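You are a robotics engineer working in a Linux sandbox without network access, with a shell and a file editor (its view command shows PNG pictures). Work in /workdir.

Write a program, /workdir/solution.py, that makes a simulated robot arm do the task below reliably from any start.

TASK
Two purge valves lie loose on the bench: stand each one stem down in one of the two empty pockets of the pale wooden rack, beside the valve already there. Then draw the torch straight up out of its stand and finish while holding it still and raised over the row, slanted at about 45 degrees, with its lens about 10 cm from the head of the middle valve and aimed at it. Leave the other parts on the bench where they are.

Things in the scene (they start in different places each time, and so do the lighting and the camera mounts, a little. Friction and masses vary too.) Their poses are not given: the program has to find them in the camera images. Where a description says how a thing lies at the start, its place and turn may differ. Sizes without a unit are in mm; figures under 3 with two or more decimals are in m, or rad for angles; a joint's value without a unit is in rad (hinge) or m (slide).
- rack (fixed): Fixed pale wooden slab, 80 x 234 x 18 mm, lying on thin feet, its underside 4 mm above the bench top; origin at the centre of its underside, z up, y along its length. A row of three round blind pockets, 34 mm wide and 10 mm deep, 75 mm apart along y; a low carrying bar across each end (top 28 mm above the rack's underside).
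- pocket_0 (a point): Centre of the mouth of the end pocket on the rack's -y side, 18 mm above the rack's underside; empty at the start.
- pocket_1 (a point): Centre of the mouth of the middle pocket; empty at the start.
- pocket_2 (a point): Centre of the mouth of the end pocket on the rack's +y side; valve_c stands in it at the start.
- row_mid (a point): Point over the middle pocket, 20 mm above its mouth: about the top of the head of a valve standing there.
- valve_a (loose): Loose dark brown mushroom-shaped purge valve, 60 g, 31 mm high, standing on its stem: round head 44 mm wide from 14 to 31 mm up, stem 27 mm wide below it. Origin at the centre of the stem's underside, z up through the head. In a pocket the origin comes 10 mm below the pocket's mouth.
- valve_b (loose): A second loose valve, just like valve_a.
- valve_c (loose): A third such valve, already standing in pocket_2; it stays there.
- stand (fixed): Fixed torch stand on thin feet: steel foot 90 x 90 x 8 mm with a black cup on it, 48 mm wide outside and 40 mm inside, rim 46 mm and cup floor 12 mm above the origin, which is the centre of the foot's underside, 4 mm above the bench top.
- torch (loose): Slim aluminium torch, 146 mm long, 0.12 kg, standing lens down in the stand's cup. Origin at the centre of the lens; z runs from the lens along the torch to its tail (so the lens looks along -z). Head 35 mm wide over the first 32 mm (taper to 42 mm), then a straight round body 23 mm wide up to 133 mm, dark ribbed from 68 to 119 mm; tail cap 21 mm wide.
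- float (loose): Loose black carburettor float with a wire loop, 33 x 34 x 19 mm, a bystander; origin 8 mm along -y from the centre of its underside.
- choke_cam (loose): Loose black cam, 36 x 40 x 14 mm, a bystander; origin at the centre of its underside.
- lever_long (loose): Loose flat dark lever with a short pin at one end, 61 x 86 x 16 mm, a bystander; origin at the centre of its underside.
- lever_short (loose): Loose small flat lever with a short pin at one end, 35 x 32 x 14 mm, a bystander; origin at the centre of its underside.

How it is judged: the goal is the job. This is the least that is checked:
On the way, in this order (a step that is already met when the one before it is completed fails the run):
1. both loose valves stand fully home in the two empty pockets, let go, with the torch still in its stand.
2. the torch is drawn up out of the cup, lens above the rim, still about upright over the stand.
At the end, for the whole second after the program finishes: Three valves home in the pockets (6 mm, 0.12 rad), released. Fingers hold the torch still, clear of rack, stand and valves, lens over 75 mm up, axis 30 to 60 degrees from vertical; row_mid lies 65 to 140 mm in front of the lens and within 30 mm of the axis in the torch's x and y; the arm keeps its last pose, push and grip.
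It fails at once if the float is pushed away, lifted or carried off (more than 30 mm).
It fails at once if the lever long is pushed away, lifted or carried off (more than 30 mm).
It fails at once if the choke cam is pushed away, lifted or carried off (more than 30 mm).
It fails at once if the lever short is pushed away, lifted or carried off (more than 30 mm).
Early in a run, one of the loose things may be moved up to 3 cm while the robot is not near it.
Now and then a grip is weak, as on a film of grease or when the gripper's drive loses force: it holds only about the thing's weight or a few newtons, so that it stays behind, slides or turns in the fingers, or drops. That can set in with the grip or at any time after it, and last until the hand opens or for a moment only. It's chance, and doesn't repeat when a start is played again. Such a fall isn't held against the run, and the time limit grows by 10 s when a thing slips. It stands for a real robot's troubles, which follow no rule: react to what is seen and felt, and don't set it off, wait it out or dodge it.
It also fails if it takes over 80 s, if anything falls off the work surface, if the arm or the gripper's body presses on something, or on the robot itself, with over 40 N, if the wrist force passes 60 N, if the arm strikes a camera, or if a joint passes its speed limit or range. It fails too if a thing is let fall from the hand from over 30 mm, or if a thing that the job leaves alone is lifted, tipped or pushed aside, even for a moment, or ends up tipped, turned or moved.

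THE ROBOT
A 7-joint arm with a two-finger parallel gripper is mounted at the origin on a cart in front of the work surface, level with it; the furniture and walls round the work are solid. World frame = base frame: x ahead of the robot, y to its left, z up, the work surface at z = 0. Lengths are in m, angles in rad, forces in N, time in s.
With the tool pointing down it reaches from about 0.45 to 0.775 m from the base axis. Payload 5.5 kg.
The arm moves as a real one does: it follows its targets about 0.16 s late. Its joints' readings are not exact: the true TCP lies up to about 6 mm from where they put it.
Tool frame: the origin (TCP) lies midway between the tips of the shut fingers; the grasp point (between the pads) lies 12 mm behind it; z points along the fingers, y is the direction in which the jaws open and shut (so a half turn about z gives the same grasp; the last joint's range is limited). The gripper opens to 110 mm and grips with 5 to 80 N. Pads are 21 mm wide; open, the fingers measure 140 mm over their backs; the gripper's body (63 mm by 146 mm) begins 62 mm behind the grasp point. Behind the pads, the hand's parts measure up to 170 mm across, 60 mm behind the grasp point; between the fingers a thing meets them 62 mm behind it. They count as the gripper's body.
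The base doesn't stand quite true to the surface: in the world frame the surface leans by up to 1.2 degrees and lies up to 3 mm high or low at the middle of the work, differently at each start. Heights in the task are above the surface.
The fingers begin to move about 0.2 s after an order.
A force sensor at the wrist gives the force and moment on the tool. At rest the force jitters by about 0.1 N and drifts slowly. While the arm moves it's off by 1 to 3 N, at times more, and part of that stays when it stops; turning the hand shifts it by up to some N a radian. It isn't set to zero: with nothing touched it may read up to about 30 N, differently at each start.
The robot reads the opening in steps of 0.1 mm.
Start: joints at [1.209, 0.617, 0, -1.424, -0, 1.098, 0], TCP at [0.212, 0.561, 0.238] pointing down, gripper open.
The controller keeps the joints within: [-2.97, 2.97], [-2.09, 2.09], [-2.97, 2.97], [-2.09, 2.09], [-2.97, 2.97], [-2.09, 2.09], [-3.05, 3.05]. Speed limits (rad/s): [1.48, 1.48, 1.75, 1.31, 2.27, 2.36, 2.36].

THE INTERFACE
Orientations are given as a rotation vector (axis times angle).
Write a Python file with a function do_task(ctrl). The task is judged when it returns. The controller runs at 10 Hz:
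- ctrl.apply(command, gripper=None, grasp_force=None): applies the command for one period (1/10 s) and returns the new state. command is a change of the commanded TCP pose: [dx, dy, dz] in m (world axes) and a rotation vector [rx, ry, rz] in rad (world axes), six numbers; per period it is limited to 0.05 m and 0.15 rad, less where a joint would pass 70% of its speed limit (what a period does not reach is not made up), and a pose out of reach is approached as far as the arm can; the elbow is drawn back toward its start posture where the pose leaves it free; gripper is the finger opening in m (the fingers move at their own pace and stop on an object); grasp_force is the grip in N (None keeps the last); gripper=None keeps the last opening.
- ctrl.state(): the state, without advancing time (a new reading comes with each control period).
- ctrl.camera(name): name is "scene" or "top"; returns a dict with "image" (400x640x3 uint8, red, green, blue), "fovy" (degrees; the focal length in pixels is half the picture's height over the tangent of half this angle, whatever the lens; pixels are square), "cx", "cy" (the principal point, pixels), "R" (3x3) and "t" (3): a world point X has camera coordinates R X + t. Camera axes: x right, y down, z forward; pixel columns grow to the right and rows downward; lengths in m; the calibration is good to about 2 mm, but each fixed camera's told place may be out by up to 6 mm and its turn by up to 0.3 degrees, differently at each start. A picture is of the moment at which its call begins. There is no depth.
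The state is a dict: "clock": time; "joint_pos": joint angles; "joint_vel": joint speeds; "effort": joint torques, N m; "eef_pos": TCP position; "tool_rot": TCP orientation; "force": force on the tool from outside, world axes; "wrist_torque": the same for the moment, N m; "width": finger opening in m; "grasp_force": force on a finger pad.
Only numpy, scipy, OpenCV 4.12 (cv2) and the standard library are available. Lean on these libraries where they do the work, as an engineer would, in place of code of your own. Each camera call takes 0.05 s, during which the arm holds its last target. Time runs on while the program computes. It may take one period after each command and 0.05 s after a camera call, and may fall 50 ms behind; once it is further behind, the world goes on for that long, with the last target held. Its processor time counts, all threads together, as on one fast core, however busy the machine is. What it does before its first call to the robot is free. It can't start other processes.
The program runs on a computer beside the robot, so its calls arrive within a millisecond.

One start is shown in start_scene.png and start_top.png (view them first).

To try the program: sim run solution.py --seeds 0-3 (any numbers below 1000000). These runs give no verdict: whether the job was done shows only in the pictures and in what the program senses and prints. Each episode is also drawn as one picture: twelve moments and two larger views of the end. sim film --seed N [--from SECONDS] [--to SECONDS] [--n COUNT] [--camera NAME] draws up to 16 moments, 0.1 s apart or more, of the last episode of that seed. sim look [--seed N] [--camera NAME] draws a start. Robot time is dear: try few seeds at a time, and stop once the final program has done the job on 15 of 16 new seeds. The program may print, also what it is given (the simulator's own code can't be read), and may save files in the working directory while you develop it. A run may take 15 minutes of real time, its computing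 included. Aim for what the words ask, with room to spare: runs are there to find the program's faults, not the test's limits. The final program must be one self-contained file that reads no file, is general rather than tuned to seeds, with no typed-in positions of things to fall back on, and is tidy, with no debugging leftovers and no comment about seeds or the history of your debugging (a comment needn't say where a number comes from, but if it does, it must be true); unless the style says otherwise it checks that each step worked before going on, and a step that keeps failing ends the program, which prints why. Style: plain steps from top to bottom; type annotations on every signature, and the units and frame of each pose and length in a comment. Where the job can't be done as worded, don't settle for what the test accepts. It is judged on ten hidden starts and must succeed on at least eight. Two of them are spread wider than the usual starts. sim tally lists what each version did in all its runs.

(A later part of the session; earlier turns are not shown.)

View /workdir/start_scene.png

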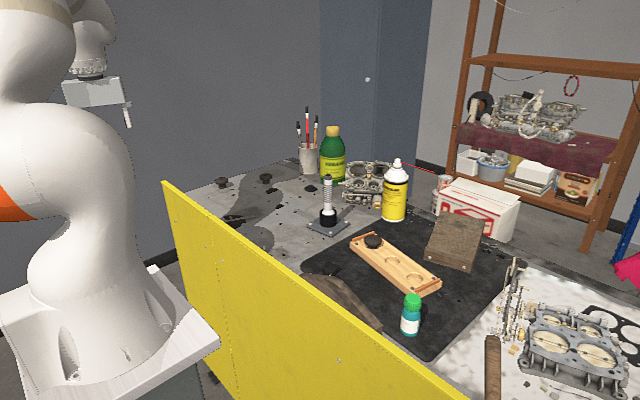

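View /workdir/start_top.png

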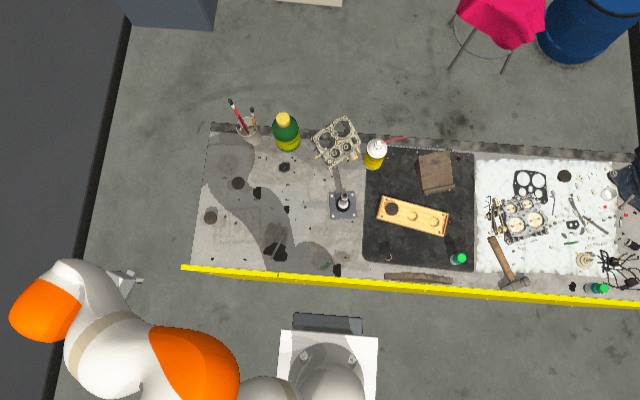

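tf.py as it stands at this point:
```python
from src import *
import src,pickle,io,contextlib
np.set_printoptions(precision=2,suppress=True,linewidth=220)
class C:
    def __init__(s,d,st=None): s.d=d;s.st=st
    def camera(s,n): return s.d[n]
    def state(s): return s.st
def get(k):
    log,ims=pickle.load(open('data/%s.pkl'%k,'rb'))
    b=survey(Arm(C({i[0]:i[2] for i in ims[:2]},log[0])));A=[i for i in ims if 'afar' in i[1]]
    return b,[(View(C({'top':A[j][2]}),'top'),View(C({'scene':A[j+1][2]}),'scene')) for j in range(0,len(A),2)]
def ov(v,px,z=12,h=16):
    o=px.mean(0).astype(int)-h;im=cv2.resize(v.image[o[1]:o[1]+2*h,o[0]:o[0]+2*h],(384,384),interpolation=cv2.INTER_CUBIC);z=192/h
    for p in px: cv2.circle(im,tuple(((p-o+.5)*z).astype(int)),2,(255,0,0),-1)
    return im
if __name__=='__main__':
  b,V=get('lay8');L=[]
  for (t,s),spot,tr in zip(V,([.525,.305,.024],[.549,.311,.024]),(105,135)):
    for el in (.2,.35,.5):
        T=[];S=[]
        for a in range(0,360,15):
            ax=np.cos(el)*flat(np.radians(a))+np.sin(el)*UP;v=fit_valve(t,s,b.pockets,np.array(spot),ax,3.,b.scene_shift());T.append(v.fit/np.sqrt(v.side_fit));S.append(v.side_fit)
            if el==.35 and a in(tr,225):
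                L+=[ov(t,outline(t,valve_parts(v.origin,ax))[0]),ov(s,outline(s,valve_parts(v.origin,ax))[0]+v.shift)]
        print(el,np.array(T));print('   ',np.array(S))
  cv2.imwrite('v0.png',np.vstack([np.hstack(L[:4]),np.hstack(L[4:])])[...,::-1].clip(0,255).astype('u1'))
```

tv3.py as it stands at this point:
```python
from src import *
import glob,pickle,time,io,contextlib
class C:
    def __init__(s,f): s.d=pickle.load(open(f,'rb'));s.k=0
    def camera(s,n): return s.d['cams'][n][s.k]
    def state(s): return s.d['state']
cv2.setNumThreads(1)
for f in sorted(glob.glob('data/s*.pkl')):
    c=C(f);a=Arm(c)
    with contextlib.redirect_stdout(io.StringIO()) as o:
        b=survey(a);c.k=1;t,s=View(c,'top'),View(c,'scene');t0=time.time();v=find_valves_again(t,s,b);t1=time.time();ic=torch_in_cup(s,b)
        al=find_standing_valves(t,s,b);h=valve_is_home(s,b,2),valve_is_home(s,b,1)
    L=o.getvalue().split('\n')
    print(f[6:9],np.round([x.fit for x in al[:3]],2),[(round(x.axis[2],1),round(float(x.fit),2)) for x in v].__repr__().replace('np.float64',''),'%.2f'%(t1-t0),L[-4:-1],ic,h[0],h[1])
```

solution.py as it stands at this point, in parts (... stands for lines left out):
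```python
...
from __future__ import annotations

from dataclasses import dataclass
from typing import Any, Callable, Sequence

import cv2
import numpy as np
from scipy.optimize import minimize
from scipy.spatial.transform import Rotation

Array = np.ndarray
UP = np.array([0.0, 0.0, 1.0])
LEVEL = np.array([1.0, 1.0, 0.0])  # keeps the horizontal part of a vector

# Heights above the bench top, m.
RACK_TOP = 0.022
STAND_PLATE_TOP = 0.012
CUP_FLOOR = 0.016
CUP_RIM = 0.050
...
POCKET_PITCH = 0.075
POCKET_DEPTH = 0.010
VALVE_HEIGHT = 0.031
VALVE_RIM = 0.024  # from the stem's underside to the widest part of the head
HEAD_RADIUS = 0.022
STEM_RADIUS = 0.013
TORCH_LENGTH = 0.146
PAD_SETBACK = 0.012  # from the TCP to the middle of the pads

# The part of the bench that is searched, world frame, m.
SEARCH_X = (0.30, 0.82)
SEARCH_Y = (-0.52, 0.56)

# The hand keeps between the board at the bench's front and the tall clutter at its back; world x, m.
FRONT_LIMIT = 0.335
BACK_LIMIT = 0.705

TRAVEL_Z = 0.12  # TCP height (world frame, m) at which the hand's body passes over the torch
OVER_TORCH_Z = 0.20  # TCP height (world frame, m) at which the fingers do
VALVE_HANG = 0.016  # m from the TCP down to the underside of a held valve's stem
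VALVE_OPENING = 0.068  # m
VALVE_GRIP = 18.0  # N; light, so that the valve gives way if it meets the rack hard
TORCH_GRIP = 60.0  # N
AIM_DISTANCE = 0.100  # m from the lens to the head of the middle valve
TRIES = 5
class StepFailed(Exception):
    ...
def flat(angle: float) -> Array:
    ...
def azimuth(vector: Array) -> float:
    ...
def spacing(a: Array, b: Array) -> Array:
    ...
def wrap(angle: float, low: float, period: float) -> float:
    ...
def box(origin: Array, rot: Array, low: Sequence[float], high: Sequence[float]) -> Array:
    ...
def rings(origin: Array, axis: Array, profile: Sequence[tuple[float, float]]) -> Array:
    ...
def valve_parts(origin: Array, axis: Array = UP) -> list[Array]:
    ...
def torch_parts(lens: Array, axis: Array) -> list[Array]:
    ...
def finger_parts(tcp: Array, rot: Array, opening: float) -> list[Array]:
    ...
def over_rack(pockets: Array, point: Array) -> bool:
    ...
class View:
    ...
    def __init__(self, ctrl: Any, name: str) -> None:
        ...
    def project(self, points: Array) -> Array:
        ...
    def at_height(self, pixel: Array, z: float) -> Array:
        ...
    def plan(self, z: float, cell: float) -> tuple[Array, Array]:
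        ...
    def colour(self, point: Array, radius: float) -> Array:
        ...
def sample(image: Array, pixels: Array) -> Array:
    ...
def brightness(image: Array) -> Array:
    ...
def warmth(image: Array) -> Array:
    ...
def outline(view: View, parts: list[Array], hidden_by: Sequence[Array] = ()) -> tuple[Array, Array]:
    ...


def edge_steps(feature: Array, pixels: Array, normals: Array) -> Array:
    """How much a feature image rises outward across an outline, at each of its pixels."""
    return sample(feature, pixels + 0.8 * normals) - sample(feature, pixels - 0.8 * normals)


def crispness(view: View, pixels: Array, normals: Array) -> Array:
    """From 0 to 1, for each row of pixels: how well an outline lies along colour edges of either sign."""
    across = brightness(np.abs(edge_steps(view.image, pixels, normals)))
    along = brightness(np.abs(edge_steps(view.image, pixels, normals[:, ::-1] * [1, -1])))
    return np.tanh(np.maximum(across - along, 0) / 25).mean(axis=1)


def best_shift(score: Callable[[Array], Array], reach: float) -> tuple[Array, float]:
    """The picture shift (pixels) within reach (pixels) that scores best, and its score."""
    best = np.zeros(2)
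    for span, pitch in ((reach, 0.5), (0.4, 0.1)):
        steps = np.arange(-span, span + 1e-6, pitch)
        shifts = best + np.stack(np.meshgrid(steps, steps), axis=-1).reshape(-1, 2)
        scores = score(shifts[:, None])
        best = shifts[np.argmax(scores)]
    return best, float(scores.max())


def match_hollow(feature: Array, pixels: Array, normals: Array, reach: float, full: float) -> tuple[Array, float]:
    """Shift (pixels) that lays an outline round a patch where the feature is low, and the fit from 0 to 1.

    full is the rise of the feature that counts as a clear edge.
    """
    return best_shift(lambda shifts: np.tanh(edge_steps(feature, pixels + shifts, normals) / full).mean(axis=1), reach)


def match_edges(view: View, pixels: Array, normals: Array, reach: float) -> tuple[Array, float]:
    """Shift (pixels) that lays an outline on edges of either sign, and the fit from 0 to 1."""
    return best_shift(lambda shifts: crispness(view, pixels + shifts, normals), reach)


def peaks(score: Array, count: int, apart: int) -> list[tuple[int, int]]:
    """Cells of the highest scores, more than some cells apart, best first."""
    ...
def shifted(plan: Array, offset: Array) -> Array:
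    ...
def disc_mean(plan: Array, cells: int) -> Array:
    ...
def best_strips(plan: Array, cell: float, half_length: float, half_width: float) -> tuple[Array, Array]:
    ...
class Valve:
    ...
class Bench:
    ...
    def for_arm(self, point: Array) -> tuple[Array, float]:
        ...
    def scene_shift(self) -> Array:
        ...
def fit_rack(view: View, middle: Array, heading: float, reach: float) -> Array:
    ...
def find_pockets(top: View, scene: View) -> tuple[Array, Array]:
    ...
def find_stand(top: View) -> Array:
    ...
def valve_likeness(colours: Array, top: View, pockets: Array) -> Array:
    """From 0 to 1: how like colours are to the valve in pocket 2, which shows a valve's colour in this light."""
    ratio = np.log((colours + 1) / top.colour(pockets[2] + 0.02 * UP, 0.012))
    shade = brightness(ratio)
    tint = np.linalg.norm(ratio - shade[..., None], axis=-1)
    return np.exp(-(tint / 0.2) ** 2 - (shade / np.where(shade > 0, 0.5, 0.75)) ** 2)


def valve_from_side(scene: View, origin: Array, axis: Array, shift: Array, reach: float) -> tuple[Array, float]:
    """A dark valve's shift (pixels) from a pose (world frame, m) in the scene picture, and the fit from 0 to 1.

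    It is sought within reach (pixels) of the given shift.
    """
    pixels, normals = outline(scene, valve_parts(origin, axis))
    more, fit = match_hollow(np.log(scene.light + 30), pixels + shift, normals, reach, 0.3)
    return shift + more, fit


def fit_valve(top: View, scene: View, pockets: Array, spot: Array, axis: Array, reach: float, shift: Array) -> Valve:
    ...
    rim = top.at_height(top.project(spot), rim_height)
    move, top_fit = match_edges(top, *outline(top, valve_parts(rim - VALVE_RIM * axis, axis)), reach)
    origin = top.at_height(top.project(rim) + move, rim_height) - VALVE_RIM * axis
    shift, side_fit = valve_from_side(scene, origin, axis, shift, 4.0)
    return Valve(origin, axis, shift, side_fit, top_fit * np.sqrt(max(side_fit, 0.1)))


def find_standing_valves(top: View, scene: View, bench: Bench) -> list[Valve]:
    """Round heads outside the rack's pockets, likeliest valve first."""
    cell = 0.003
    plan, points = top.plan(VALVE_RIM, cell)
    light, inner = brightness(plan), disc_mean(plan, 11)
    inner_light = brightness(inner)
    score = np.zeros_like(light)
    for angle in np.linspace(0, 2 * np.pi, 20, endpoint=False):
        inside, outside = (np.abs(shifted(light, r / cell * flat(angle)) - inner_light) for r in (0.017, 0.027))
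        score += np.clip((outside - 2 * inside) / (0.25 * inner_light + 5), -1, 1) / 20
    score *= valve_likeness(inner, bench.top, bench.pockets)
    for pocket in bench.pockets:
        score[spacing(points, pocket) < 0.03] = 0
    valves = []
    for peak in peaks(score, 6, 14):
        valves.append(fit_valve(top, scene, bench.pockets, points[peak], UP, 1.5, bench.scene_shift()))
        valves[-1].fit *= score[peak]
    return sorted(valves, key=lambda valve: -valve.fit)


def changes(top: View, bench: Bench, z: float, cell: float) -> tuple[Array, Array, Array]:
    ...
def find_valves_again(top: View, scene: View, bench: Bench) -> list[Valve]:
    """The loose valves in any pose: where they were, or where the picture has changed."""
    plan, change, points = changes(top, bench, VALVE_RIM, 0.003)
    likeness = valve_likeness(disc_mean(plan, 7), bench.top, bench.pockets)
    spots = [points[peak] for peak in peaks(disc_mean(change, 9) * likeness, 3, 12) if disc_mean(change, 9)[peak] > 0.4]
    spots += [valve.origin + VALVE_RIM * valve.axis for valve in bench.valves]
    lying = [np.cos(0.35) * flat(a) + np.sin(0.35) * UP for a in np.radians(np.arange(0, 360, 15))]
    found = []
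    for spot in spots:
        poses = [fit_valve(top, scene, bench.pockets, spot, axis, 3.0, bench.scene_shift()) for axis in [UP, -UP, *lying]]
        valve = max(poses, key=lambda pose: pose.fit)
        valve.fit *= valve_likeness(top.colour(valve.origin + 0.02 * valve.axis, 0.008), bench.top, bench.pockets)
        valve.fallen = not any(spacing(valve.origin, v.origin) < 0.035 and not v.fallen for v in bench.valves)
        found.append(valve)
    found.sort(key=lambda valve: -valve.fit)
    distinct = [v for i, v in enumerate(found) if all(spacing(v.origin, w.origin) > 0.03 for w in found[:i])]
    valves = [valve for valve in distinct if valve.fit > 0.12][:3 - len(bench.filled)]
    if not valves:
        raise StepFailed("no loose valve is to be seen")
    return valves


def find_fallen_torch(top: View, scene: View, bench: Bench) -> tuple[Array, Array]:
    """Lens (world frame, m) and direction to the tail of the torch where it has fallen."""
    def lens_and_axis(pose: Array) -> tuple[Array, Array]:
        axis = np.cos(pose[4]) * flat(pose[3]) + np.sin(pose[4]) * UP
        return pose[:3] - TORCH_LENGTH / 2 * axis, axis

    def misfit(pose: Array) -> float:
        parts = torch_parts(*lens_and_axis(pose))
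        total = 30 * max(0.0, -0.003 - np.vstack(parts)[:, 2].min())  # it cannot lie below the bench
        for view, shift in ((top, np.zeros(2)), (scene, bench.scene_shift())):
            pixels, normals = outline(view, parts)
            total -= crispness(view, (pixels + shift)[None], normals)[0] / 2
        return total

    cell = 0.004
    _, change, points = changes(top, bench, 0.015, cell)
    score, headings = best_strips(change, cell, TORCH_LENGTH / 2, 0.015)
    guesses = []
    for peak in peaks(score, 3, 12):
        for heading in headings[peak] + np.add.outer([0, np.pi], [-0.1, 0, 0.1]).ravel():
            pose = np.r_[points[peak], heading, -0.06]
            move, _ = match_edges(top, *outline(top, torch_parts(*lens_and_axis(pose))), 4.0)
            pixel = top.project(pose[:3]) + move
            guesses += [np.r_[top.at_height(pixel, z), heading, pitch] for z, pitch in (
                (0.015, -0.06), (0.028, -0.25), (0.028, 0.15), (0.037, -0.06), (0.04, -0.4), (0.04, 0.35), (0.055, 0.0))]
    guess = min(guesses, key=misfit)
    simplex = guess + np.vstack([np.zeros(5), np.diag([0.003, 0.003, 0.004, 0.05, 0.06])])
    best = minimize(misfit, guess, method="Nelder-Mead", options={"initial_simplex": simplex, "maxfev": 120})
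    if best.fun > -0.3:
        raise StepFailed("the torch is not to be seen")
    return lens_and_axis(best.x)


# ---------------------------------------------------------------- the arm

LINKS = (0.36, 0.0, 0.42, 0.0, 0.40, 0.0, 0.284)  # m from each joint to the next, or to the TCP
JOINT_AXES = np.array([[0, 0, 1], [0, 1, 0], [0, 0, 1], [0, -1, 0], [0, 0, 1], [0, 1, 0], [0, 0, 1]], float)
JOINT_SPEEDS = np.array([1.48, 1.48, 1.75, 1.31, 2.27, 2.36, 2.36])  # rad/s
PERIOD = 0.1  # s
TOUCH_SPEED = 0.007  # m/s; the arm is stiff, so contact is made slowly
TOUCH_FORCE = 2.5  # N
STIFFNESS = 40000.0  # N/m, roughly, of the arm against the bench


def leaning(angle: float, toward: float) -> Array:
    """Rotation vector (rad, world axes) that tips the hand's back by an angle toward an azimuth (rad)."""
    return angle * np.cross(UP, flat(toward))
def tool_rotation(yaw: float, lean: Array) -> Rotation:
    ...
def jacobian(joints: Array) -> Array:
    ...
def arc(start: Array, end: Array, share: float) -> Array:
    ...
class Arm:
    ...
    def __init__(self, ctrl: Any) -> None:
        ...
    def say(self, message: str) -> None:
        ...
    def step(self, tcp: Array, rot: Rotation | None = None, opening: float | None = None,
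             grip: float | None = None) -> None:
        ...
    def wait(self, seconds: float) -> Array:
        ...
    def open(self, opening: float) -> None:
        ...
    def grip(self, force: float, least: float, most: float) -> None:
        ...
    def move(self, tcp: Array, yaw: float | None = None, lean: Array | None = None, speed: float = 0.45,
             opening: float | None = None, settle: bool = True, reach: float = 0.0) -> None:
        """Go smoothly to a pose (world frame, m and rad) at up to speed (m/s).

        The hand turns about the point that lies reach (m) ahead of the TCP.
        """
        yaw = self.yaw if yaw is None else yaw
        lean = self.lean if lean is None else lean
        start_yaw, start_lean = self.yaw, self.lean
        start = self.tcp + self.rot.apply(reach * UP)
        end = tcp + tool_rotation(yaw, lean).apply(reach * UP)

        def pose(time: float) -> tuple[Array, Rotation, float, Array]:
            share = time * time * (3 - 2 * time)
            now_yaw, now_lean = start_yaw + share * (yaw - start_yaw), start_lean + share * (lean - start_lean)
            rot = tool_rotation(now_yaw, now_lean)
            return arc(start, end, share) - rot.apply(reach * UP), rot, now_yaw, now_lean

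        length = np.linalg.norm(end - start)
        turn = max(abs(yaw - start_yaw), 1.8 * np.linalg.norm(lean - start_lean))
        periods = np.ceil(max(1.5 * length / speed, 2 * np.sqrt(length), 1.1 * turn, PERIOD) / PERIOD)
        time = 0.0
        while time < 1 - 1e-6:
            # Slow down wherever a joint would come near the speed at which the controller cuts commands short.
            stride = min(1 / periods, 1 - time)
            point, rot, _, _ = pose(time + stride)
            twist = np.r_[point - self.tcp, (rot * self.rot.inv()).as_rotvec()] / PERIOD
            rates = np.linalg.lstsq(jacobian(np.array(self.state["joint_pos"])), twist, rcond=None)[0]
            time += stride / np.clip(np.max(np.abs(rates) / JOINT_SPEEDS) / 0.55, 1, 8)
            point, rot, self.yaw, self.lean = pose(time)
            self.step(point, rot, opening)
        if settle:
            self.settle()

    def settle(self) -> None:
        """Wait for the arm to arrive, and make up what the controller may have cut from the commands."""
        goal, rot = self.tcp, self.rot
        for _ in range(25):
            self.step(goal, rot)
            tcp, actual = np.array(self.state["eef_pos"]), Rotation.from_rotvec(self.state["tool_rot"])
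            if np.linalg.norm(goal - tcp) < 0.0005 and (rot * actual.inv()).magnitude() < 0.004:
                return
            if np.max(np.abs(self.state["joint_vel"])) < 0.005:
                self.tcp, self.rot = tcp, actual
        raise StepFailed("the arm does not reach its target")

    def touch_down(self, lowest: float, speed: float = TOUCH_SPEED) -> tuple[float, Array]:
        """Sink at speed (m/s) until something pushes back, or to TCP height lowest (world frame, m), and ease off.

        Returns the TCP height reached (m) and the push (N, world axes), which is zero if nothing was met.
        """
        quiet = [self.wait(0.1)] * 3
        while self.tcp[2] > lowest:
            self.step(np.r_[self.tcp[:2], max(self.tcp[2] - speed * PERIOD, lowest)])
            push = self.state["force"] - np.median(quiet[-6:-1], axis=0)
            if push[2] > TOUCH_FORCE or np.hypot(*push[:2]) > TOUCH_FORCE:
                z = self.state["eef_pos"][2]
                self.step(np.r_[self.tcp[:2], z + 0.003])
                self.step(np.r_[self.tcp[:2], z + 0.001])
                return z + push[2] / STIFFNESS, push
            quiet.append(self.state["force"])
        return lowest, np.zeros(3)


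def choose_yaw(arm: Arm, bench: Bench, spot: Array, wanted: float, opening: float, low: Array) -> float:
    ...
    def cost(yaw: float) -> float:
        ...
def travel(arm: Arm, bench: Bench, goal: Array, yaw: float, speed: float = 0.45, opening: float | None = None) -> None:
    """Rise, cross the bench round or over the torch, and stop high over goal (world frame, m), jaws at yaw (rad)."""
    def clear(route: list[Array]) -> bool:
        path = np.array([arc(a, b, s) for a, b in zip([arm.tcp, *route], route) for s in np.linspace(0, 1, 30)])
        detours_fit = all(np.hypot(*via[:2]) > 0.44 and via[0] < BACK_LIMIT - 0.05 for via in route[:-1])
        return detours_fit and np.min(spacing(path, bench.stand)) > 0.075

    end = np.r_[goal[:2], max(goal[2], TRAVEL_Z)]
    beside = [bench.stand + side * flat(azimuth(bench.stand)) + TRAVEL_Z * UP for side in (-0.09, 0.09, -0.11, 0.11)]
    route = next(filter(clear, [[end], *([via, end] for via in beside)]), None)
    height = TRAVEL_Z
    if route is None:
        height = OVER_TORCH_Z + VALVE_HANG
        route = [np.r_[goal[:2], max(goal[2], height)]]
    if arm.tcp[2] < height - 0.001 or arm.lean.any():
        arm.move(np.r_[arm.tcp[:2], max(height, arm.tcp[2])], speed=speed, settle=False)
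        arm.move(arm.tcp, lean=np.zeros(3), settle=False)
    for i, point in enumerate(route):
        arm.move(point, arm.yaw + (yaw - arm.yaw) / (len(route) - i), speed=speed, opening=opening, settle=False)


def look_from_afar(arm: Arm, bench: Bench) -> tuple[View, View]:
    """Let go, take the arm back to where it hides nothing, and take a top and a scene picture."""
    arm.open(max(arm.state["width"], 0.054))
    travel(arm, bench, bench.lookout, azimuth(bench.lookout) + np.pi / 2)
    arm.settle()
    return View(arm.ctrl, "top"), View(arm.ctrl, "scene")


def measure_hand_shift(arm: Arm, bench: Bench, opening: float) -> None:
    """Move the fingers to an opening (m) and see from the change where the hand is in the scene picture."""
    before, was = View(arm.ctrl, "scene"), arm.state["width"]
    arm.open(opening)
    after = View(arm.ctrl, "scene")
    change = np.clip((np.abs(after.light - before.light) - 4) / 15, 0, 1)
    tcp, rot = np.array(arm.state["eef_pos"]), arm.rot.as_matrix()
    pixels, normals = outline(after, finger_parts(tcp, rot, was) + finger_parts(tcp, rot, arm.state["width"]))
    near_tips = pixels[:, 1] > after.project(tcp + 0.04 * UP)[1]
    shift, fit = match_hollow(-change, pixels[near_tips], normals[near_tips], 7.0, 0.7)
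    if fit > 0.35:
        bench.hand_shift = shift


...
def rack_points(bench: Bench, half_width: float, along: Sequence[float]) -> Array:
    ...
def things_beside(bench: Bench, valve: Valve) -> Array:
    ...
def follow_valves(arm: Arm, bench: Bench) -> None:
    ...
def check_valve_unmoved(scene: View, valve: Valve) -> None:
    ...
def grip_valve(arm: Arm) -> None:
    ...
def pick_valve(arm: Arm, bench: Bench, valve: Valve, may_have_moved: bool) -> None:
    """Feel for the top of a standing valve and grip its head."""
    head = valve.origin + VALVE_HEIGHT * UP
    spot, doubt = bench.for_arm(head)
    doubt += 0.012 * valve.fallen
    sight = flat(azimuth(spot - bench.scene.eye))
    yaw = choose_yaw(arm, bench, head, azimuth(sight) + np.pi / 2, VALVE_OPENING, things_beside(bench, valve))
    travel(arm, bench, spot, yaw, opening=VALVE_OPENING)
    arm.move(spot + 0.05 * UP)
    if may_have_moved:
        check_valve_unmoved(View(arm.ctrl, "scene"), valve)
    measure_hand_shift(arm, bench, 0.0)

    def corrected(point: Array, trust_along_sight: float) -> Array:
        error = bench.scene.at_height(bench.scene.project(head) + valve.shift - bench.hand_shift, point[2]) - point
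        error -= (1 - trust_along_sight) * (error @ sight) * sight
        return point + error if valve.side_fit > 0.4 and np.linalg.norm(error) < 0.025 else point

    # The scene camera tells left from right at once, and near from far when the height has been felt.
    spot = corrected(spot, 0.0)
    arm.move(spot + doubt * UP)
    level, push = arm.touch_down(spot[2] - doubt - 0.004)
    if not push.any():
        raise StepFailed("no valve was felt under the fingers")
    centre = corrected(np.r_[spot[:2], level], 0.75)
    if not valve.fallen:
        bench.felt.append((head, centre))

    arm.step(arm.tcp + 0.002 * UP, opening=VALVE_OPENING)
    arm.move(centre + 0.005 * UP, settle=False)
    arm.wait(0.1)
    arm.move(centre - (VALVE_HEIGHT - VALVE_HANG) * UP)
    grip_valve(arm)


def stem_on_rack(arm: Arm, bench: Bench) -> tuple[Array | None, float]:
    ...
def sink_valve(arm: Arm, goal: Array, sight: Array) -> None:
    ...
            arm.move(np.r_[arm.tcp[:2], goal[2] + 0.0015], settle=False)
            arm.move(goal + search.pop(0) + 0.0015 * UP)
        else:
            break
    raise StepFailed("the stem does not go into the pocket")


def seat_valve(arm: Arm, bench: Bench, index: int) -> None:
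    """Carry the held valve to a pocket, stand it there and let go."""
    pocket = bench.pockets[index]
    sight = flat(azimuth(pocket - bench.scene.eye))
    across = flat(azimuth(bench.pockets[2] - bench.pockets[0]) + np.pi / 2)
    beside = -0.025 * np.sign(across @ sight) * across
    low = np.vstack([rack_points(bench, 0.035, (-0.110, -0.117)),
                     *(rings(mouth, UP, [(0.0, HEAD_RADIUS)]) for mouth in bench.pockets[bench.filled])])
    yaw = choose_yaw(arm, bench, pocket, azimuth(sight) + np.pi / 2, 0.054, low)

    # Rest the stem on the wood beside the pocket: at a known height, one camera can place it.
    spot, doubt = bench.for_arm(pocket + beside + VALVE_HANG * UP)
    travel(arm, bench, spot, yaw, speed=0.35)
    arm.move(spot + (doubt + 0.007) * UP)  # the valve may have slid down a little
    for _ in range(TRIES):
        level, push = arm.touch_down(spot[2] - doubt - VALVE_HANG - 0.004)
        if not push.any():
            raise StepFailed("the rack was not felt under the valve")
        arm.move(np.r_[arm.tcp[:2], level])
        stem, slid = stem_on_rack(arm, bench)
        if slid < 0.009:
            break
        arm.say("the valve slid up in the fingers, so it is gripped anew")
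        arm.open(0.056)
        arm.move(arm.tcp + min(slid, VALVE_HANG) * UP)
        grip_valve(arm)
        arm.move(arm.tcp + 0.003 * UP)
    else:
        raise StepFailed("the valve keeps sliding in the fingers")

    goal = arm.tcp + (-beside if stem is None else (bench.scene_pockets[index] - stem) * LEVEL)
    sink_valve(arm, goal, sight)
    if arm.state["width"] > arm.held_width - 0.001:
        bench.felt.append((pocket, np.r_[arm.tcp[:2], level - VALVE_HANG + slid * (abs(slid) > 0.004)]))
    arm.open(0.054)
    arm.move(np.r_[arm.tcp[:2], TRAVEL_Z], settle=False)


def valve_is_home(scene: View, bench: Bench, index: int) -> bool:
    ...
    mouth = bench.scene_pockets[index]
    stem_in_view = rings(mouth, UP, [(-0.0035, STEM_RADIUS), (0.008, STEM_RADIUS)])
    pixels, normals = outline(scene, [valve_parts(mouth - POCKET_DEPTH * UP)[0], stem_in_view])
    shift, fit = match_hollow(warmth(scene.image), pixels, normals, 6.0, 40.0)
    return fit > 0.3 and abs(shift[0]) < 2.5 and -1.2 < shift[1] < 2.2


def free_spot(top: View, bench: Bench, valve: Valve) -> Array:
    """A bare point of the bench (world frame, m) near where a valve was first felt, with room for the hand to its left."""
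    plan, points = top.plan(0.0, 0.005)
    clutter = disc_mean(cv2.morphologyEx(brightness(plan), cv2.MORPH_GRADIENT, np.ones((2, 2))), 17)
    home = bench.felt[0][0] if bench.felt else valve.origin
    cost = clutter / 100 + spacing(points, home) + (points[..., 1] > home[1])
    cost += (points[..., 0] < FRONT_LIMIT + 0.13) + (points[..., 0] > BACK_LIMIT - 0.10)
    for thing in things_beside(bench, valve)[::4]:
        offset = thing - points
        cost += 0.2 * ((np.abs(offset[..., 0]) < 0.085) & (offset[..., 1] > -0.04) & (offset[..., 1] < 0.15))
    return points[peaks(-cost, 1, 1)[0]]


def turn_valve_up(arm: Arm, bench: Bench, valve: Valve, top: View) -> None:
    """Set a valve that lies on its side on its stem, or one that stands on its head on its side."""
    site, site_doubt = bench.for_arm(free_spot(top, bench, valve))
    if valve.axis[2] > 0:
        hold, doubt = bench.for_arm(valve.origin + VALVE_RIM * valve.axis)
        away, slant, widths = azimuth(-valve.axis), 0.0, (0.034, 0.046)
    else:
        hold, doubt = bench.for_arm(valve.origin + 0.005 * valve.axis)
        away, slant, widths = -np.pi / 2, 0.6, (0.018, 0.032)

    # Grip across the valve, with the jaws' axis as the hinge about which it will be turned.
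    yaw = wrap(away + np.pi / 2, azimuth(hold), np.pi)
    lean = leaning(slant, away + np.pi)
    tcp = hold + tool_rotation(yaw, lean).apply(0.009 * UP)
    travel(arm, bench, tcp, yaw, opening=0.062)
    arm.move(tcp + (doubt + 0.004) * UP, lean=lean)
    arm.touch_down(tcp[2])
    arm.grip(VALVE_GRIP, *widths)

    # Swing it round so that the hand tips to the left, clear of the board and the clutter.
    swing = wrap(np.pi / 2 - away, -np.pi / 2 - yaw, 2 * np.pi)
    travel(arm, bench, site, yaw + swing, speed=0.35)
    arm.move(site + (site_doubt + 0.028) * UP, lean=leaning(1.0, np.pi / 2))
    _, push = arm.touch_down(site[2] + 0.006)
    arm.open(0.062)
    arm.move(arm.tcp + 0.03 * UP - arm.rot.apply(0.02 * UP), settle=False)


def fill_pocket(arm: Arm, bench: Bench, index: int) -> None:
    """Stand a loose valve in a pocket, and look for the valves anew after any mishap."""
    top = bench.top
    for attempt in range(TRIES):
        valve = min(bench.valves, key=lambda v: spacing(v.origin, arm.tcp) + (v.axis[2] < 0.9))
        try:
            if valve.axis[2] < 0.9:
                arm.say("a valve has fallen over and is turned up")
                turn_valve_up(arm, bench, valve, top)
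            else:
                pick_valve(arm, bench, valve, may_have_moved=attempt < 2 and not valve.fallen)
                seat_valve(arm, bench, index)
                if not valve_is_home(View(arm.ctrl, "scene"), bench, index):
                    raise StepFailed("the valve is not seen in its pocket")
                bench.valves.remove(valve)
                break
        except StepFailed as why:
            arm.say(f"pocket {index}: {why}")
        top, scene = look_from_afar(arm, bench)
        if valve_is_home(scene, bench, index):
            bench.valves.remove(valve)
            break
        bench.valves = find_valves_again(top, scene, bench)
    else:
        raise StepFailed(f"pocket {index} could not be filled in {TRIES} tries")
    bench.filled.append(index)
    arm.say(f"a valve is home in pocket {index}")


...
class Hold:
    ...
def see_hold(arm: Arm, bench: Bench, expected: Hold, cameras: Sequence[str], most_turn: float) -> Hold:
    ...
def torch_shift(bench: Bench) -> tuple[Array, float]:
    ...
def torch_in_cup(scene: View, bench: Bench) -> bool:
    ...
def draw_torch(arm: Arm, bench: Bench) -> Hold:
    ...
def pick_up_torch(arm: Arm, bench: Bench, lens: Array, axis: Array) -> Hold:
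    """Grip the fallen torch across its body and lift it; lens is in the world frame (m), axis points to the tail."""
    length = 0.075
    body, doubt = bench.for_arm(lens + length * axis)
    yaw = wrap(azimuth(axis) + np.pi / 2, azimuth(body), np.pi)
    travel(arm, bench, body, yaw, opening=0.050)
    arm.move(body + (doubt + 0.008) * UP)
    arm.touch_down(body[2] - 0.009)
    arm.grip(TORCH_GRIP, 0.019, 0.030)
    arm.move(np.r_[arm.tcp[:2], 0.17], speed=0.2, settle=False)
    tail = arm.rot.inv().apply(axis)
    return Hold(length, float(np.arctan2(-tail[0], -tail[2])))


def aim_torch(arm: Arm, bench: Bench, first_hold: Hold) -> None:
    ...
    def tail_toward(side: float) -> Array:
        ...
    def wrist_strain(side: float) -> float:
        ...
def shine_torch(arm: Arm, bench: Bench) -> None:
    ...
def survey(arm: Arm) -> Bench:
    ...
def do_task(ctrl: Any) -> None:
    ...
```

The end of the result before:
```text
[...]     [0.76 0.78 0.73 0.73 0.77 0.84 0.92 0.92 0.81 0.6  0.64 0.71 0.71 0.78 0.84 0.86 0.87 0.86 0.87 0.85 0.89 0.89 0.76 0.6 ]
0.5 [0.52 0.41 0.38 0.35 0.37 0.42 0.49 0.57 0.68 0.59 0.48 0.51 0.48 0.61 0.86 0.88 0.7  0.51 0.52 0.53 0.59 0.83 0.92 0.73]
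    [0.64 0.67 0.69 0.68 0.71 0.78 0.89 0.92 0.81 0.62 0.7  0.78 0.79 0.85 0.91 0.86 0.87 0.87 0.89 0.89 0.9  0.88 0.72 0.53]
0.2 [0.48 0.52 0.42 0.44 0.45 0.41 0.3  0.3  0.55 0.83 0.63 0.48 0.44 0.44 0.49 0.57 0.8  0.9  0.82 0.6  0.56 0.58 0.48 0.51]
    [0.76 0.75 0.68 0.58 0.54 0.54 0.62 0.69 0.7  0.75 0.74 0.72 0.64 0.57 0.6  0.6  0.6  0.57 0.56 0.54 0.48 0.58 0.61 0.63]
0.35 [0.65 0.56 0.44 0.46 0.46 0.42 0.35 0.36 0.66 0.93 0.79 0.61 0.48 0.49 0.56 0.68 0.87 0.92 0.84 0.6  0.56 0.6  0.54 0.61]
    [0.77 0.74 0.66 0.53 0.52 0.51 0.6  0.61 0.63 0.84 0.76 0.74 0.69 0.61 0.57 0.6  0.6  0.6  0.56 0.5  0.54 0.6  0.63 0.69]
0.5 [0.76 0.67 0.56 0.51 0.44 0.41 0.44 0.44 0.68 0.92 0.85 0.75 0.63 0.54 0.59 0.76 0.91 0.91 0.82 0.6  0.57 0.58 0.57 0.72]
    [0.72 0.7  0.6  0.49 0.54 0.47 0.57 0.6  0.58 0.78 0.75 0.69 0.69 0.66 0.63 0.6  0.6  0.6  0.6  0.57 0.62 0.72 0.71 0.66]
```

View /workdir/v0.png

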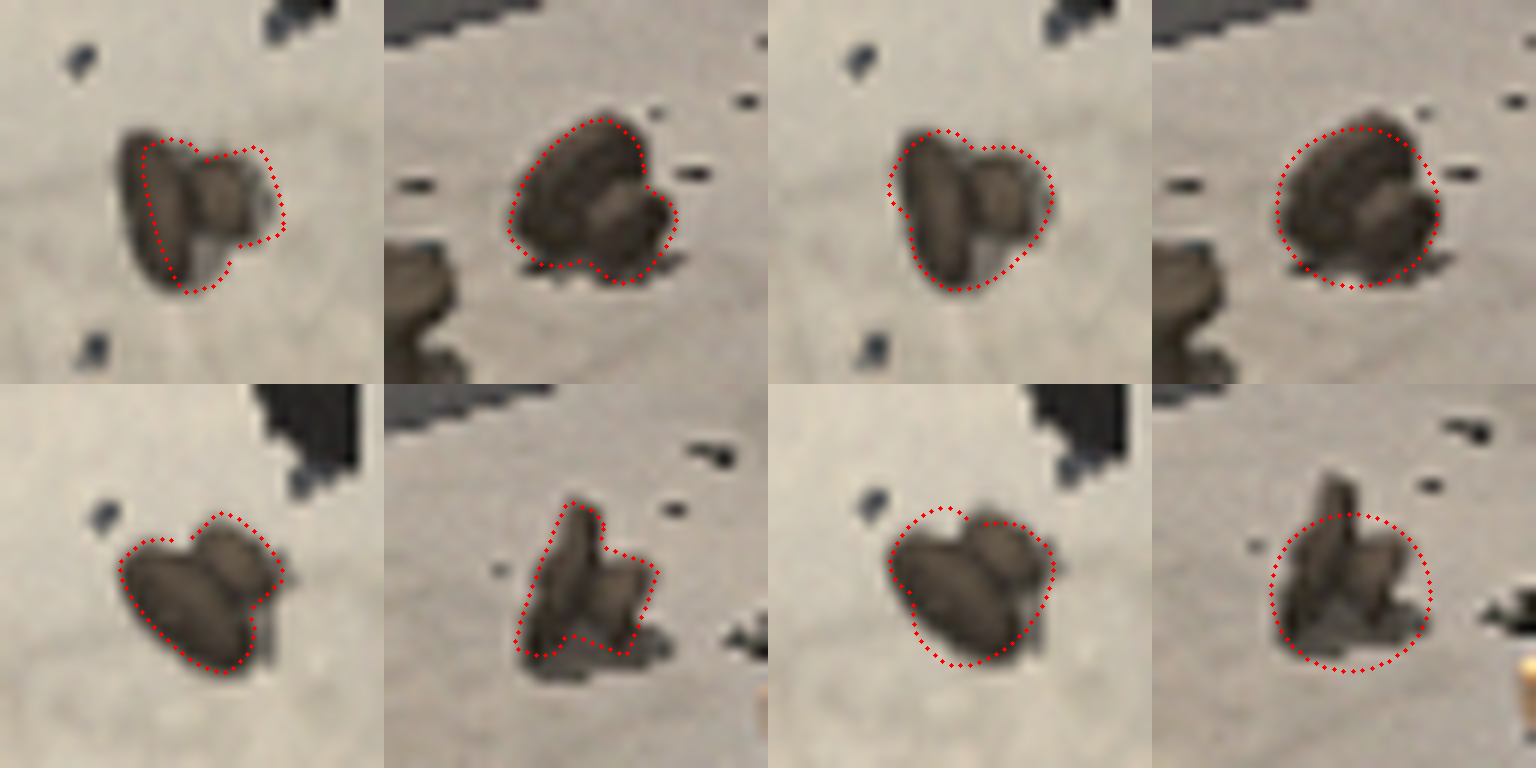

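```bash
cd /workdir; cat > ed.py <<'E'
s=open('/workdir/src.py').read()
def rep(a,b,n=1):
    global s
    assert s.count(a)==n,(s.count(a),a)
    s=s.replace(a,b)
def between(a,b,new):
    global s
    i=s.index(a);j=s.index(b,i);s=s[:i]+new+s[j:]
def save(): open('/workdir/src.py','w').write(s)
E
python3 - <<'E'
from ed import *
rep('''def crispness(view: View, pixels: Array, normals: Array) -> Array:
    """From 0 to 1, for each row of pixels: how well an outline lies along colour edges of either sign."""''','''def crispness(view: View, pixels: Array, normals: Array, full: float = 25.0) -> Array:
    """From 0 to 1, for each row of pixels: how well an outline lies along colour edges of either sign.

    full is the step in colour that counts as a clear edge.
    """''')
rep("0) / 25).mean","0) / full).mean")
rep("reach: float) -> tuple[Array, float]:\n    \"\"\"Shift (pixels) that lays an outline on edges","reach: float, full: float = 25.0) -> tuple[Array, float]:\n    \"\"\"Shift (pixels) that lays an outline on edges")
rep("crispness(view, pixels + shifts, normals), reach","crispness(view, pixels + shifts, normals, full), reach")
between("def valve_from_side","def find_standing_valves",'''def valve_from_side(scene: View, origin: Array, axis: Array, shift: Array, reach: float,
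                    strict: float = 1.0) -> tuple[Array, float]:
    """A dark valve's shift (pixels) from a pose (world frame, m) in the scene picture, and the fit from 0 to 1.

    It is sought within reach (pixels) of the given shift. A strict above 1 asks for stronger edges.
    """
    pixels, normals = outline(scene, valve_parts(origin, axis))
    more, fit = match_hollow(np.log(scene.light + 30), pixels + shift, normals, reach, 0.3 * strict)
    return shift + more, fit


def fit_valve(top: View, scene: View, bench: Bench, spot: Array, axis: Array, reach: float, strict: float = 1.0) -> Valve:
    """The valve with a given axis that best fits both pictures within reach (pixels) of a spot (world frame, m)."""
    rim_height = VALVE_RIM * axis[2] - np.vstack(valve_parts(np.zeros(3), axis))[:, 2].min()
    rim_height += RACK_TOP * over_rack(bench.pockets, spot)
    rim = top.at_height(top.project(spot), rim_height)
    move, top_fit = match_edges(top, *outline(top, valve_parts(rim - VALVE_RIM * axis, axis)), reach, 25.0 * strict)
    origin = top.at_height(top.project(rim) + move, rim_height) - VALVE_RIM * axis
    shift, side_fit = valve_from_side(scene, origin, axis, bench.scene_shift(), 4.0, strict)
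    return Valve(origin, axis, shift, side_fit, top_fit * np.sqrt(max(side_fit, 0.1)))


''')
rep("fit_valve(top, scene, bench.pockets, points[peak], UP, 1.5, bench.scene_shift())","fit_valve(top, scene, bench, points[peak], UP, 1.5)")
between("    likeness = valve_likeness(disc_mean(plan, 7)","        valve.fallen =",'''    score = disc_mean(change * valve_likeness(disc_mean(plan, 3), bench.top, bench.pockets), 15)
    spots = [points[peak] for peak in peaks(score, 3, 12) if score[peak] > 0.12]
    spots += [valve.origin + VALVE_RIM * valve.axis for valve in bench.valves]
    lying = [np.cos(LYING_PITCH) * flat(a) + np.sin(LYING_PITCH) * UP for a in np.radians(np.arange(0, 360, 12))]
    found = []
    for spot in spots:
        poses = [fit_valve(top, scene, bench, spot, axis, 4.0, strict=4.0) for axis in [UP, -UP, *lying]]
        best = max(poses, key=lambda pose: pose.fit)
        if best.fit > 0.1: print("  poses", spot.round(3), np.round([p.fit for p in poses], 2).tolist())  #D
        valve = fit_valve(top, scene, bench, best.origin + VALVE_RIM * best.axis, best.axis, 1.0)
        valve.fit *= valve_likeness(top.colour(valve.origin + 0.02 * valve.axis, 0.008), bench.top, bench.pockets)
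''')
rep("PAD_SETBACK = 0.012  # from the TCP to the middle of the pads\n","PAD_SETBACK = 0.012  # from the TCP to the middle of the pads\n\nLYING_PITCH = 0.4  # rad by which the axis of a valve on its side rises toward its head\n")
between("def find_fallen_torch","# ---------------------------------------------------------------- the arm",'''def find_fallen_torch(top: View, scene: View, bench: Bench) -> tuple[Array, Array]:
    """Lens (world frame, m) and direction to the tail of the torch where it has fallen."""
    def lens_and_axis(pose: Array) -> tuple[Array, Array]:
        """pose holds the torch's middle (world frame, m) and its azimuth and pitch toward the tail (rad)."""
        axis = np.cos(pose[4]) * flat(pose[3]) + np.sin(pose[4]) * UP
        return pose[:3] - TORCH_LENGTH / 2 * axis, axis

    def fit(view: View, pose: Array, reach: float) -> tuple[Array, float]:
        pixels, normals = outline(view, torch_parts(*lens_and_axis(pose)))
        return match_edges(view, pixels + (bench.scene_shift() if view is scene else 0), normals, reach, 50.0)

    # It is a strip that has changed since the start, and its plain head is brighter than its ribbed tail.
    cell = 0.004
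    _, change, points = changes(top, bench, 0.015, cell)
    score, headings = best_strips(change, cell, TORCH_LENGTH / 2, 0.015)
    guesses = []
    for peak in peaks(score, 3, 12):
        for heading in headings[peak] + np.arange(-0.16, 0.17, 0.04):
            move, _ = fit(top, np.r_[points[peak], heading, 0.0], 5.0)
            middle = top.at_height(top.project(points[peak]) + move, 0.015)
            ends = [sum(brightness(top.colour(middle + side * along * flat(heading), 0.007))
                        for along in (0.015, 0.03, 0.045, 0.065)) for side in (-1, 1)]
            pose = np.r_[middle, heading + np.pi * (ends[1] > ends[0]), -0.05]
            move, top_fit = fit(top, pose, 3.0)
            guesses.append((top_fit, top.project(middle) + move, pose[3]))
    top_fit, pixel, heading = max(guesses, key=lambda guess: guess[0])
    if top_fit < 0.2:
        raise StepFailed("the torch is not to be seen")

    # It lies flat on the bench, unless the rack or the stand is under it.
    poses = [np.r_[top.at_height(pixel, 0.015), heading, -0.05]]
    lens, axis = lens_and_axis(poses[0])
    if any(over_rack(bench.pockets, point) or spacing(point, bench.stand) < 0.05
           for point in lens + np.outer(np.linspace(0, TORCH_LENGTH, 8), axis)):
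        poses += [np.r_[top.at_height(pixel, z), heading, pitch] for z in np.arange(0.022, 0.065, 0.007)
                  for pitch in np.arange(-0.6, 0.61, 0.1) if z - TORCH_LENGTH / 2 * abs(pitch) > 0.005]
    best = max(poses, key=lambda pose: fit(scene, pose, 1.5)[1])
    print("  fallen torch", best.round(3), top_fit, fit(scene, best, 1.5))  #D
    return lens_and_axis(best)


''')
rep("from scipy.optimize import minimize\n","")
# torch pick-up: feel for what it lies on
rep('''    arm.touch_down(body[2] - 0.009)
''','''    z, _ = arm.touch_down(body[2] - 0.022)  # the fingertips find what it lies on
    arm.move(np.r_[arm.tcp[:2], z + 0.003])
''')
rep("arm.move(body + (doubt + 0.008) * UP)","arm.move(body + doubt * UP)")
# settle
between("    def settle(self)","    def touch_down",'''    def settle(self, free_force: Array) -> None:
        """Wait for the arm to arrive, and make up what the controller may have cut from the commands.

        free_force is the wrist's reading (N, world axes) with nothing touched.
        """
        goal, rot = self.tcp, self.rot
        for _ in range(20):
            before = np.array(self.state["eef_pos"])
            self.step(goal, rot)
            tcp, actual = np.array(self.state["eef_pos"]), Rotation.from_rotvec(self.state["tool_rot"])
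            if self.state["force"][2] - free_force[2] > 18.0:
                self.step(tcp + 0.003 * UP)
                raise StepFailed("the hand met something")
            if np.linalg.norm(goal - tcp) < 0.0005 and (rot * actual.inv()).magnitude() < 0.004:
                return
            if np.linalg.norm(tcp - before) < 0.0001 and np.max(np.abs(self.state["joint_vel"])) < 0.04:
                self.tcp, self.rot = tcp, actual
        raise StepFailed("the arm does not reach its target")

''')
rep("        start_yaw, start_lean = self.yaw, self.lean\n","        start_yaw, start_lean, free_force = self.yaw, self.lean, self.state[\"force\"]\n")
rep("            self.settle()","            self.settle(free_force)")
rep("    arm.settle()\n","    arm.move(arm.tcp)\n")
# hand shift: measured high up, against the dark background
rep('''    arm.move(spot + 0.05 * UP)
    if may_have_moved:
        check_valve_unmoved(View(arm.ctrl, "scene"), valve)
    measure_hand_shift(arm, bench, 0.0)
''','''    arm.move(np.r_[spot[:2], TRAVEL_Z])
    if may_have_moved:
        check_valve_unmoved(View(arm.ctrl, "scene"), valve)
    measure_hand_shift(arm, bench, 0.0)
''')
rep("normals[near_tips], 7.0, 0.7)","normals[near_tips], 5.0, 0.7)")
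rep("    if fit > 0.35:\n","    if fit > 0.35 and np.abs(shift).max() < 4.8:\n")
rep("np.clip((np.abs(after.light - before.light) - 4) / 15, 0, 1)","np.clip((np.abs(after.light - before.light) - 3) / 10, 0, 1)")
rep('''    if arm.state["width"] > arm.held_width - 0.001:
        bench.felt.append((pocket, np.r_[arm.tcp[:2], level - VALVE_HANG + slid * (abs(slid) > 0.004)]))''','''    if arm.state["width"] > arm.held_width - 0.001 and abs(slid) < 0.006:  # it sat in the fingers as it was gripped
        bench.felt.append((pocket, np.r_[arm.tcp[:2], level - VALVE_HANG]))''')
rep('''def seat_valve(arm: Arm, bench: Bench, index: int) -> None:
    """Carry the held valve to a pocket, stand it there and let go."""''','''def seat_valve(arm: Arm, bench: Bench, index: int, margin: float) -> None:
    """Carry the held valve to a pocket, stand it there and let go; it may hang low in the fingers by margin (m)."""''')
rep("    arm.move(spot + (doubt + 0.007) * UP)  # the valve may have slid down a little\n","    arm.move(spot + (doubt + margin) * UP)\n")
rep("                seat_valve(arm, bench, index)","                seat_valve(arm, bench, index, margin=0.007 + 0.002 * attempt)")
# flip leans along the tangent
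between("def free_spot","def turn_valve_up",'''def free_spot(top: View, bench: Bench, valve: Valve) -> Array:
    """A bare point of the bench (world frame, m) near where a valve was first felt, with room to its left."""
    plan, points = top.plan(0.0, 0.005)
    clutter = disc_mean(cv2.morphologyEx(brightness(plan), cv2.MORPH_GRADIENT, np.ones((2, 2))), 17)
    home = bench.felt[0][0] if bench.felt else valve.origin
    radius = np.linalg.norm(points, axis=-1)
    cost = clutter / 200 + spacing(points, home) + (points[..., 1] > home[1])
    cost += (points[..., 0] < FRONT_LIMIT + 0.14) + (points[..., 0] > BACK_LIMIT - 0.10) + (radius > 0.66)
    hand = points + 0.06 * np.cross(UP, points) / radius[..., None]
    near = cost < 1
    gaps = spacing(hand[near][:, None], things_beside(bench, valve)[::3]).min(axis=1)
    cost[near] += 5 * np.maximum(0.11 - gaps, 0)
    return points[peaks(-cost, 1, 1)[0]]


''')
between("    site, site_doubt = ","def fill_pocket",'''    site, site_doubt = bench.for_arm(free_spot(top, bench, valve))
    if valve.axis[2] > 0:
        hold, doubt = bench.for_arm(valve.origin + VALVE_RIM * valve.axis)
        away, slant, widths = azimuth(-valve.axis), 0.0, (0.034, 0.046)
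    else:
        hold, doubt = bench.for_arm(valve.origin + 0.005 * valve.axis)
        away, slant, widths = azimuth(hold) + np.pi / 2, 0.6, (0.018, 0.032)

    # Grip across the valve. The jaws' axis is the hinge about which the hand will tip, toward azimuth away.
    yaw = wrap(away + np.pi / 2, azimuth(hold), np.pi)
    lean = leaning(slant, away + np.pi)
    tcp = hold + tool_rotation(yaw, lean).apply(0.009 * UP)
    travel(arm, bench, tcp, yaw, opening=0.062)
    arm.move(tcp + doubt * UP, lean=lean)
    arm.touch_down(tcp[2])
    arm.grip(VALVE_GRIP, *widths)

    # Swing it round so that the hand tips sideways to the arm, where it has the reach.
    left = azimuth(site) + np.pi / 2
    travel(arm, bench, site, wrap(yaw + left - away, left - np.pi, 2 * np.pi), speed=0.35)
    arm.move(site + (site_doubt + 0.024) * UP, lean=leaning(1.0, left))
    _, push = arm.touch_down(site[2] + 0.006)
    print(f"  turned up at {site.round(3)} tcp {arm.tcp.round(3)} push {push.round(1)}")  #D
    arm.open(0.062)


''')
rep('''        arm.move(np.r_[arm.tcp[:2], max(height, arm.tcp[2])], speed=speed, settle=False)
        arm.move(arm.tcp, lean=np.zeros(3), settle=False)
    for i, point in enumerate(route):
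        arm.move(point, arm.yaw + (yaw - arm.yaw) / (len(route) - i), speed=speed, opening=opening, settle=False)''','''        arm.move(np.r_[arm.tcp[:2], height], speed=speed, settle=False)
    for i, point in enumerate(route):
        share = 1 / (len(route) - i)
        arm.move(point, arm.yaw + share * (yaw - arm.yaw), np.zeros(3), speed=speed, opening=opening, settle=False)''')
rep("    if arm.tcp[2] < height - 0.001 or arm.lean.any():","    if arm.tcp[2] < height - 0.001:")
save()
E
cat > tf2.py <<'E'
from tf import *
import time
b,V=get('lay8')
for t,s in V: t0=time.time();b.valves=find_valves_again(t,s,b);print(time.time()-t0)
b,V=get('lay7');b.filled=[0,1,2]
for t,s in V: t0=time.time();print(find_fallen_torch(t,s,b),time.time()-t0)
E
python3 tf2.py; python3 tv3.py | cut -c1-62 | awk '{printf "%s%s",$0,(NR%2?" | ":"\n")}'
```

```text
[0.85, 0.77]
  poses [0.52 0.32 0.02] [0.17, 0.21, 0.12, 0.11, 0.09, 0.09, 0.09, 0.09, 0.11, 0.18, 0.33, 0.3, 0.21, 0.15, 0.13, 0.15, 0.14, 0.13, 0.13, 0.21, 0.27, 0.27, 0.2, 0.15, 0.17, 0.2, 0.19, 0.19, 0.2, 0.25, 0.18, 0.13]
  poses [0.44 0.29 0.02] [0.26, 0.19, 0.09, 0.09, 0.08, 0.09, 0.09, 0.11, 0.1, 0.1, 0.09, 0.09, 0.09, 0.09, 0.1, 0.12, 0.15, 0.16, 0.16, 0.16, 0.17, 0.15, 0.16, 0.15, 0.16, 0.15, 0.14, 0.13, 0.12, 0.11, 0.11, 0.1]
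  poses [0.42 0.29 0.02] [0.23, 0.17, 0.05, 0.05, 0.05, 0.08, 0.08, 0.1, 0.09, 0.09, 0.07, 0.08, 0.09, 0.09, 0.1, 0.12, 0.15, 0.16, 0.16, 0.16, 0.17, 0.15, 0.16, 0.14, 0.14, 0.13, 0.1, 0.09, 0.08, 0.07, 0.06, 0.05]
  again [(array([0.44, 0.29, 0.  ]), array([0., 0., 1.]), np.float64(0.84)), (array([0.52, 0.3 , 0.01]), array([-0.1 ,  0.92,  0.39]), np.float64(0.77)), (array([0.5 , 0.35, 0.01]), array([-0.62,  0.68,  0.39]), np.float64(0.01))]
0.7290618419647217
  poses [0.56 0.11 0.02] [0.45, 0.36, 0.16, 0.13, 0.13, 0.15, 0.16, 0.17, 0.18, 0.2, 0.19, 0.21, 0.23, 0.22, 0.25, 0.26, 0.29, 0.29, 0.29, 0.3, 0.29, 0.29, 0.27, 0.26, 0.24, 0.22, 0.21, 0.2, 0.18, 0.15, 0.14, 0.15]
  poses [0.54 0.32 0.02] [0.18, 0.2, 0.19, 0.16, 0.13, 0.11, 0.1, 0.09, 0.07, 0.1, 0.11, 0.11, 0.18, 0.33, 0.33, 0.27, 0.2, 0.15, 0.13, 0.14, 0.15, 0.17, 0.22, 0.25, 0.21, 0.16, 0.12, 0.14, 0.17, 0.15, 0.14, 0.17]
  poses [0.52 0.32 0.02] [0.13, 0.13, 0.03, 0.03, 0.07, 0.05, 0.06, 0.07, 0.07, 0.09, 0.11, 0.11, 0.17, 0.32, 0.33, 0.27, 0.2, 0.15, 0.13, 0.14, 0.11, 0.15, 0.18, 0.17, 0.14, 0.1, 0.08, 0.11, 0.12, 0.11, 0.07, 0.03]
  again [(array([0.56, 0.1 , 0.02]), array([0., 0., 1.]), np.float64(0.86)), (array([0.56, 0.31, 0.01]), array([-0.75,  0.54,  0.39]), np.float64(0.77)), (array([0.44, 0.29, 0.01]), array([0.1 , 0.92, 0.39]), np.float64(0.0))]
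0.5713675022125244
  poses [0.56 0.11 0.02] [0.44, 0.36, 0.16, 0.13, 0.13, 0.15, 0.16, 0.17, 0.18, 0.2, 0.19, 0.21, 0.23, 0.22, 0.24, 0.25, 0.29, 0.29, 0.29, 0.31, 0.29, 0.29, 0.27, 0.26, 0.24, 0.22, 0.21, 0.2, 0.18, 0.15, 0.14, 0.15]
  poses [0.47 0.37 0.02] [0.28, 0.22, 0.1, 0.09, 0.08, 0.1, 0.11, 0.1, 0.1, 0.13, 0.1, 0.1, 0.08, 0.09, 0.12, 0.15, 0.16, 0.17, 0.17, 0.17, 0.18, 0.18, 0.17, 0.19, 0.18, 0.16, 0.15, 0.15, 0.15, 0.14, 0.11, 0.11]
  poses [0.56 0.1  0.05] [0.44, 0.36, 0.15, 0.13, 0.13, 0.15, 0.16, 0.17, 0.18, 0.2, 0.19, 0.21, 0.23, 0.21, 0.24, 0.25, 0.29, 0.29, 0.29, 0.3, 0.29, 0.29, 0.27, 0.26, 0.24, 0.22, 0.21, 0.2, 0.18, 0.15, 0.14, 0.15]
  again [(array([0.56, 0.1 , 0.02]), array([0., 0., 1.]), np.float64(0.86)), (array([0.47, 0.37, 0.  ]), array([0., 0., 1.]), np.float64(0.84)), (array([0.57, 0.34, 0.01]), array([-0.84, -0.37,  0.39]), np.float64(0.0))]
0.5874645709991455
[0.81, 0.65]
  fallen torch [ 0.52  0.27  0.01  1.68 -0.05] 0.49651724100112915 (array([ 0.5, -1.6]), 0.42580556869506836)
(array([0.52, 0.2 , 0.02]), array([-0.1 ,  0.99, -0.05])) 0.748953104019165
  fallen torch [ 0.52  0.27  0.01  1.64 -0.05] 0.4759092330932617 (array([ 0.5, -1.6]), 0.4313449263572693)
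(array([0.52, 0.2 , 0.02]), array([-0.06,  1.  , -0.05])) 0.7617559432983398
000 [0.68 0.62 0.18] [((1.0), 0.77), ((1.0), 0.66)] 0.31 ['  c | 001 [0.89 0.87 0.11] [((1.0), 0.89), ((1.0), 0.87)] 0.31 ['  c
002 [0.72 0.57 0.27] [((1.0), 0.87), ((1.0), 0.75)] 0.29 ['  c | 003 [0.88 0.83 0.26] [((1.0), 0.88), ((1.0), 0.84)] 0.32 ['  c
004 [0.91 0.79 0.13] [((1.0), 0.91), ((1.0), 0.79)] 0.31 ['  c | 005 [0.95 0.94 0.27] [((1.0), 0.95), ((1.0), 0.95)] 0.32 ['  c
006 [0.83 0.83 0.28] [((1.0), 0.83), ((1.0), 0.82)] 0.31 ['  c | 007 [0.8  0.65 0.23] [((1.0), 0.8), ((1.0), 0.68)] 0.31 ['  cu
008 [0.85 0.76 0.24] [((1.0), 0.85), ((1.0), 0.76)] 0.31 ['  c | 009 [0.82 0.69 0.14] [((1.0), 0.83), ((1.0), 0.72)] 0.31 ['  c
010 [0.82 0.78 0.25] [((1.0), 0.82), ((1.0), 0.78)] 0.32 ['  c | 011 [0.85 0.67 0.24] [((1.0), 0.85), ((1.0), 0.74)] 0.30 ['  c
012 [0.87 0.84 0.2 ] [((1.0), 0.87), ((1.0), 0.83)] 0.31 ['  c | 013 [0.84 0.73 0.2 ] [((1.0), 0.84), ((1.0), 0.74)] 0.31 ['  c
014 [0.88 0.81 0.25] [((1.0), 0.88), ((1.0), 0.81)] 0.31 ['  c | 015 [0.91 0.89 0.4 ] [((1.0), 0.91), ((1.0), 0.9)] 0.31 ['  cu
016 [0.8  0.63 0.16] [((1.0), 0.8), ((1.0), 0.65)] 0.32 ['  cu | 017 [0.73 0.72 0.26] [((1.0), 0.76), ((1.0), 0.74)] 0.31 ['  c
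018 [0.87 0.76 0.22] [((1.0), 0.89), ((1.0), 0.76)] 0.31 ['  c | 019 [0.84 0.58 0.21] [((1.0), 0.84), ((1.0), 0.58)] 0.31 ['  c
020 [0.54 0.45 0.27] [((1.0), 0.68), ((1.0), 0.58)] 0.32 ['  c | 021 [0.74 0.72 0.26] [((1.0), 0.74), ((1.0), 0.74)] 0.31 ['  c
022 [0.85 0.75 0.12] [((1.0), 0.85), ((1.0), 0.81)] 0.30 ['  c | 023 [0.62 0.58 0.39] [((1.0), 0.77), ((1.0), 0.64)] 0.32 ['  c
```

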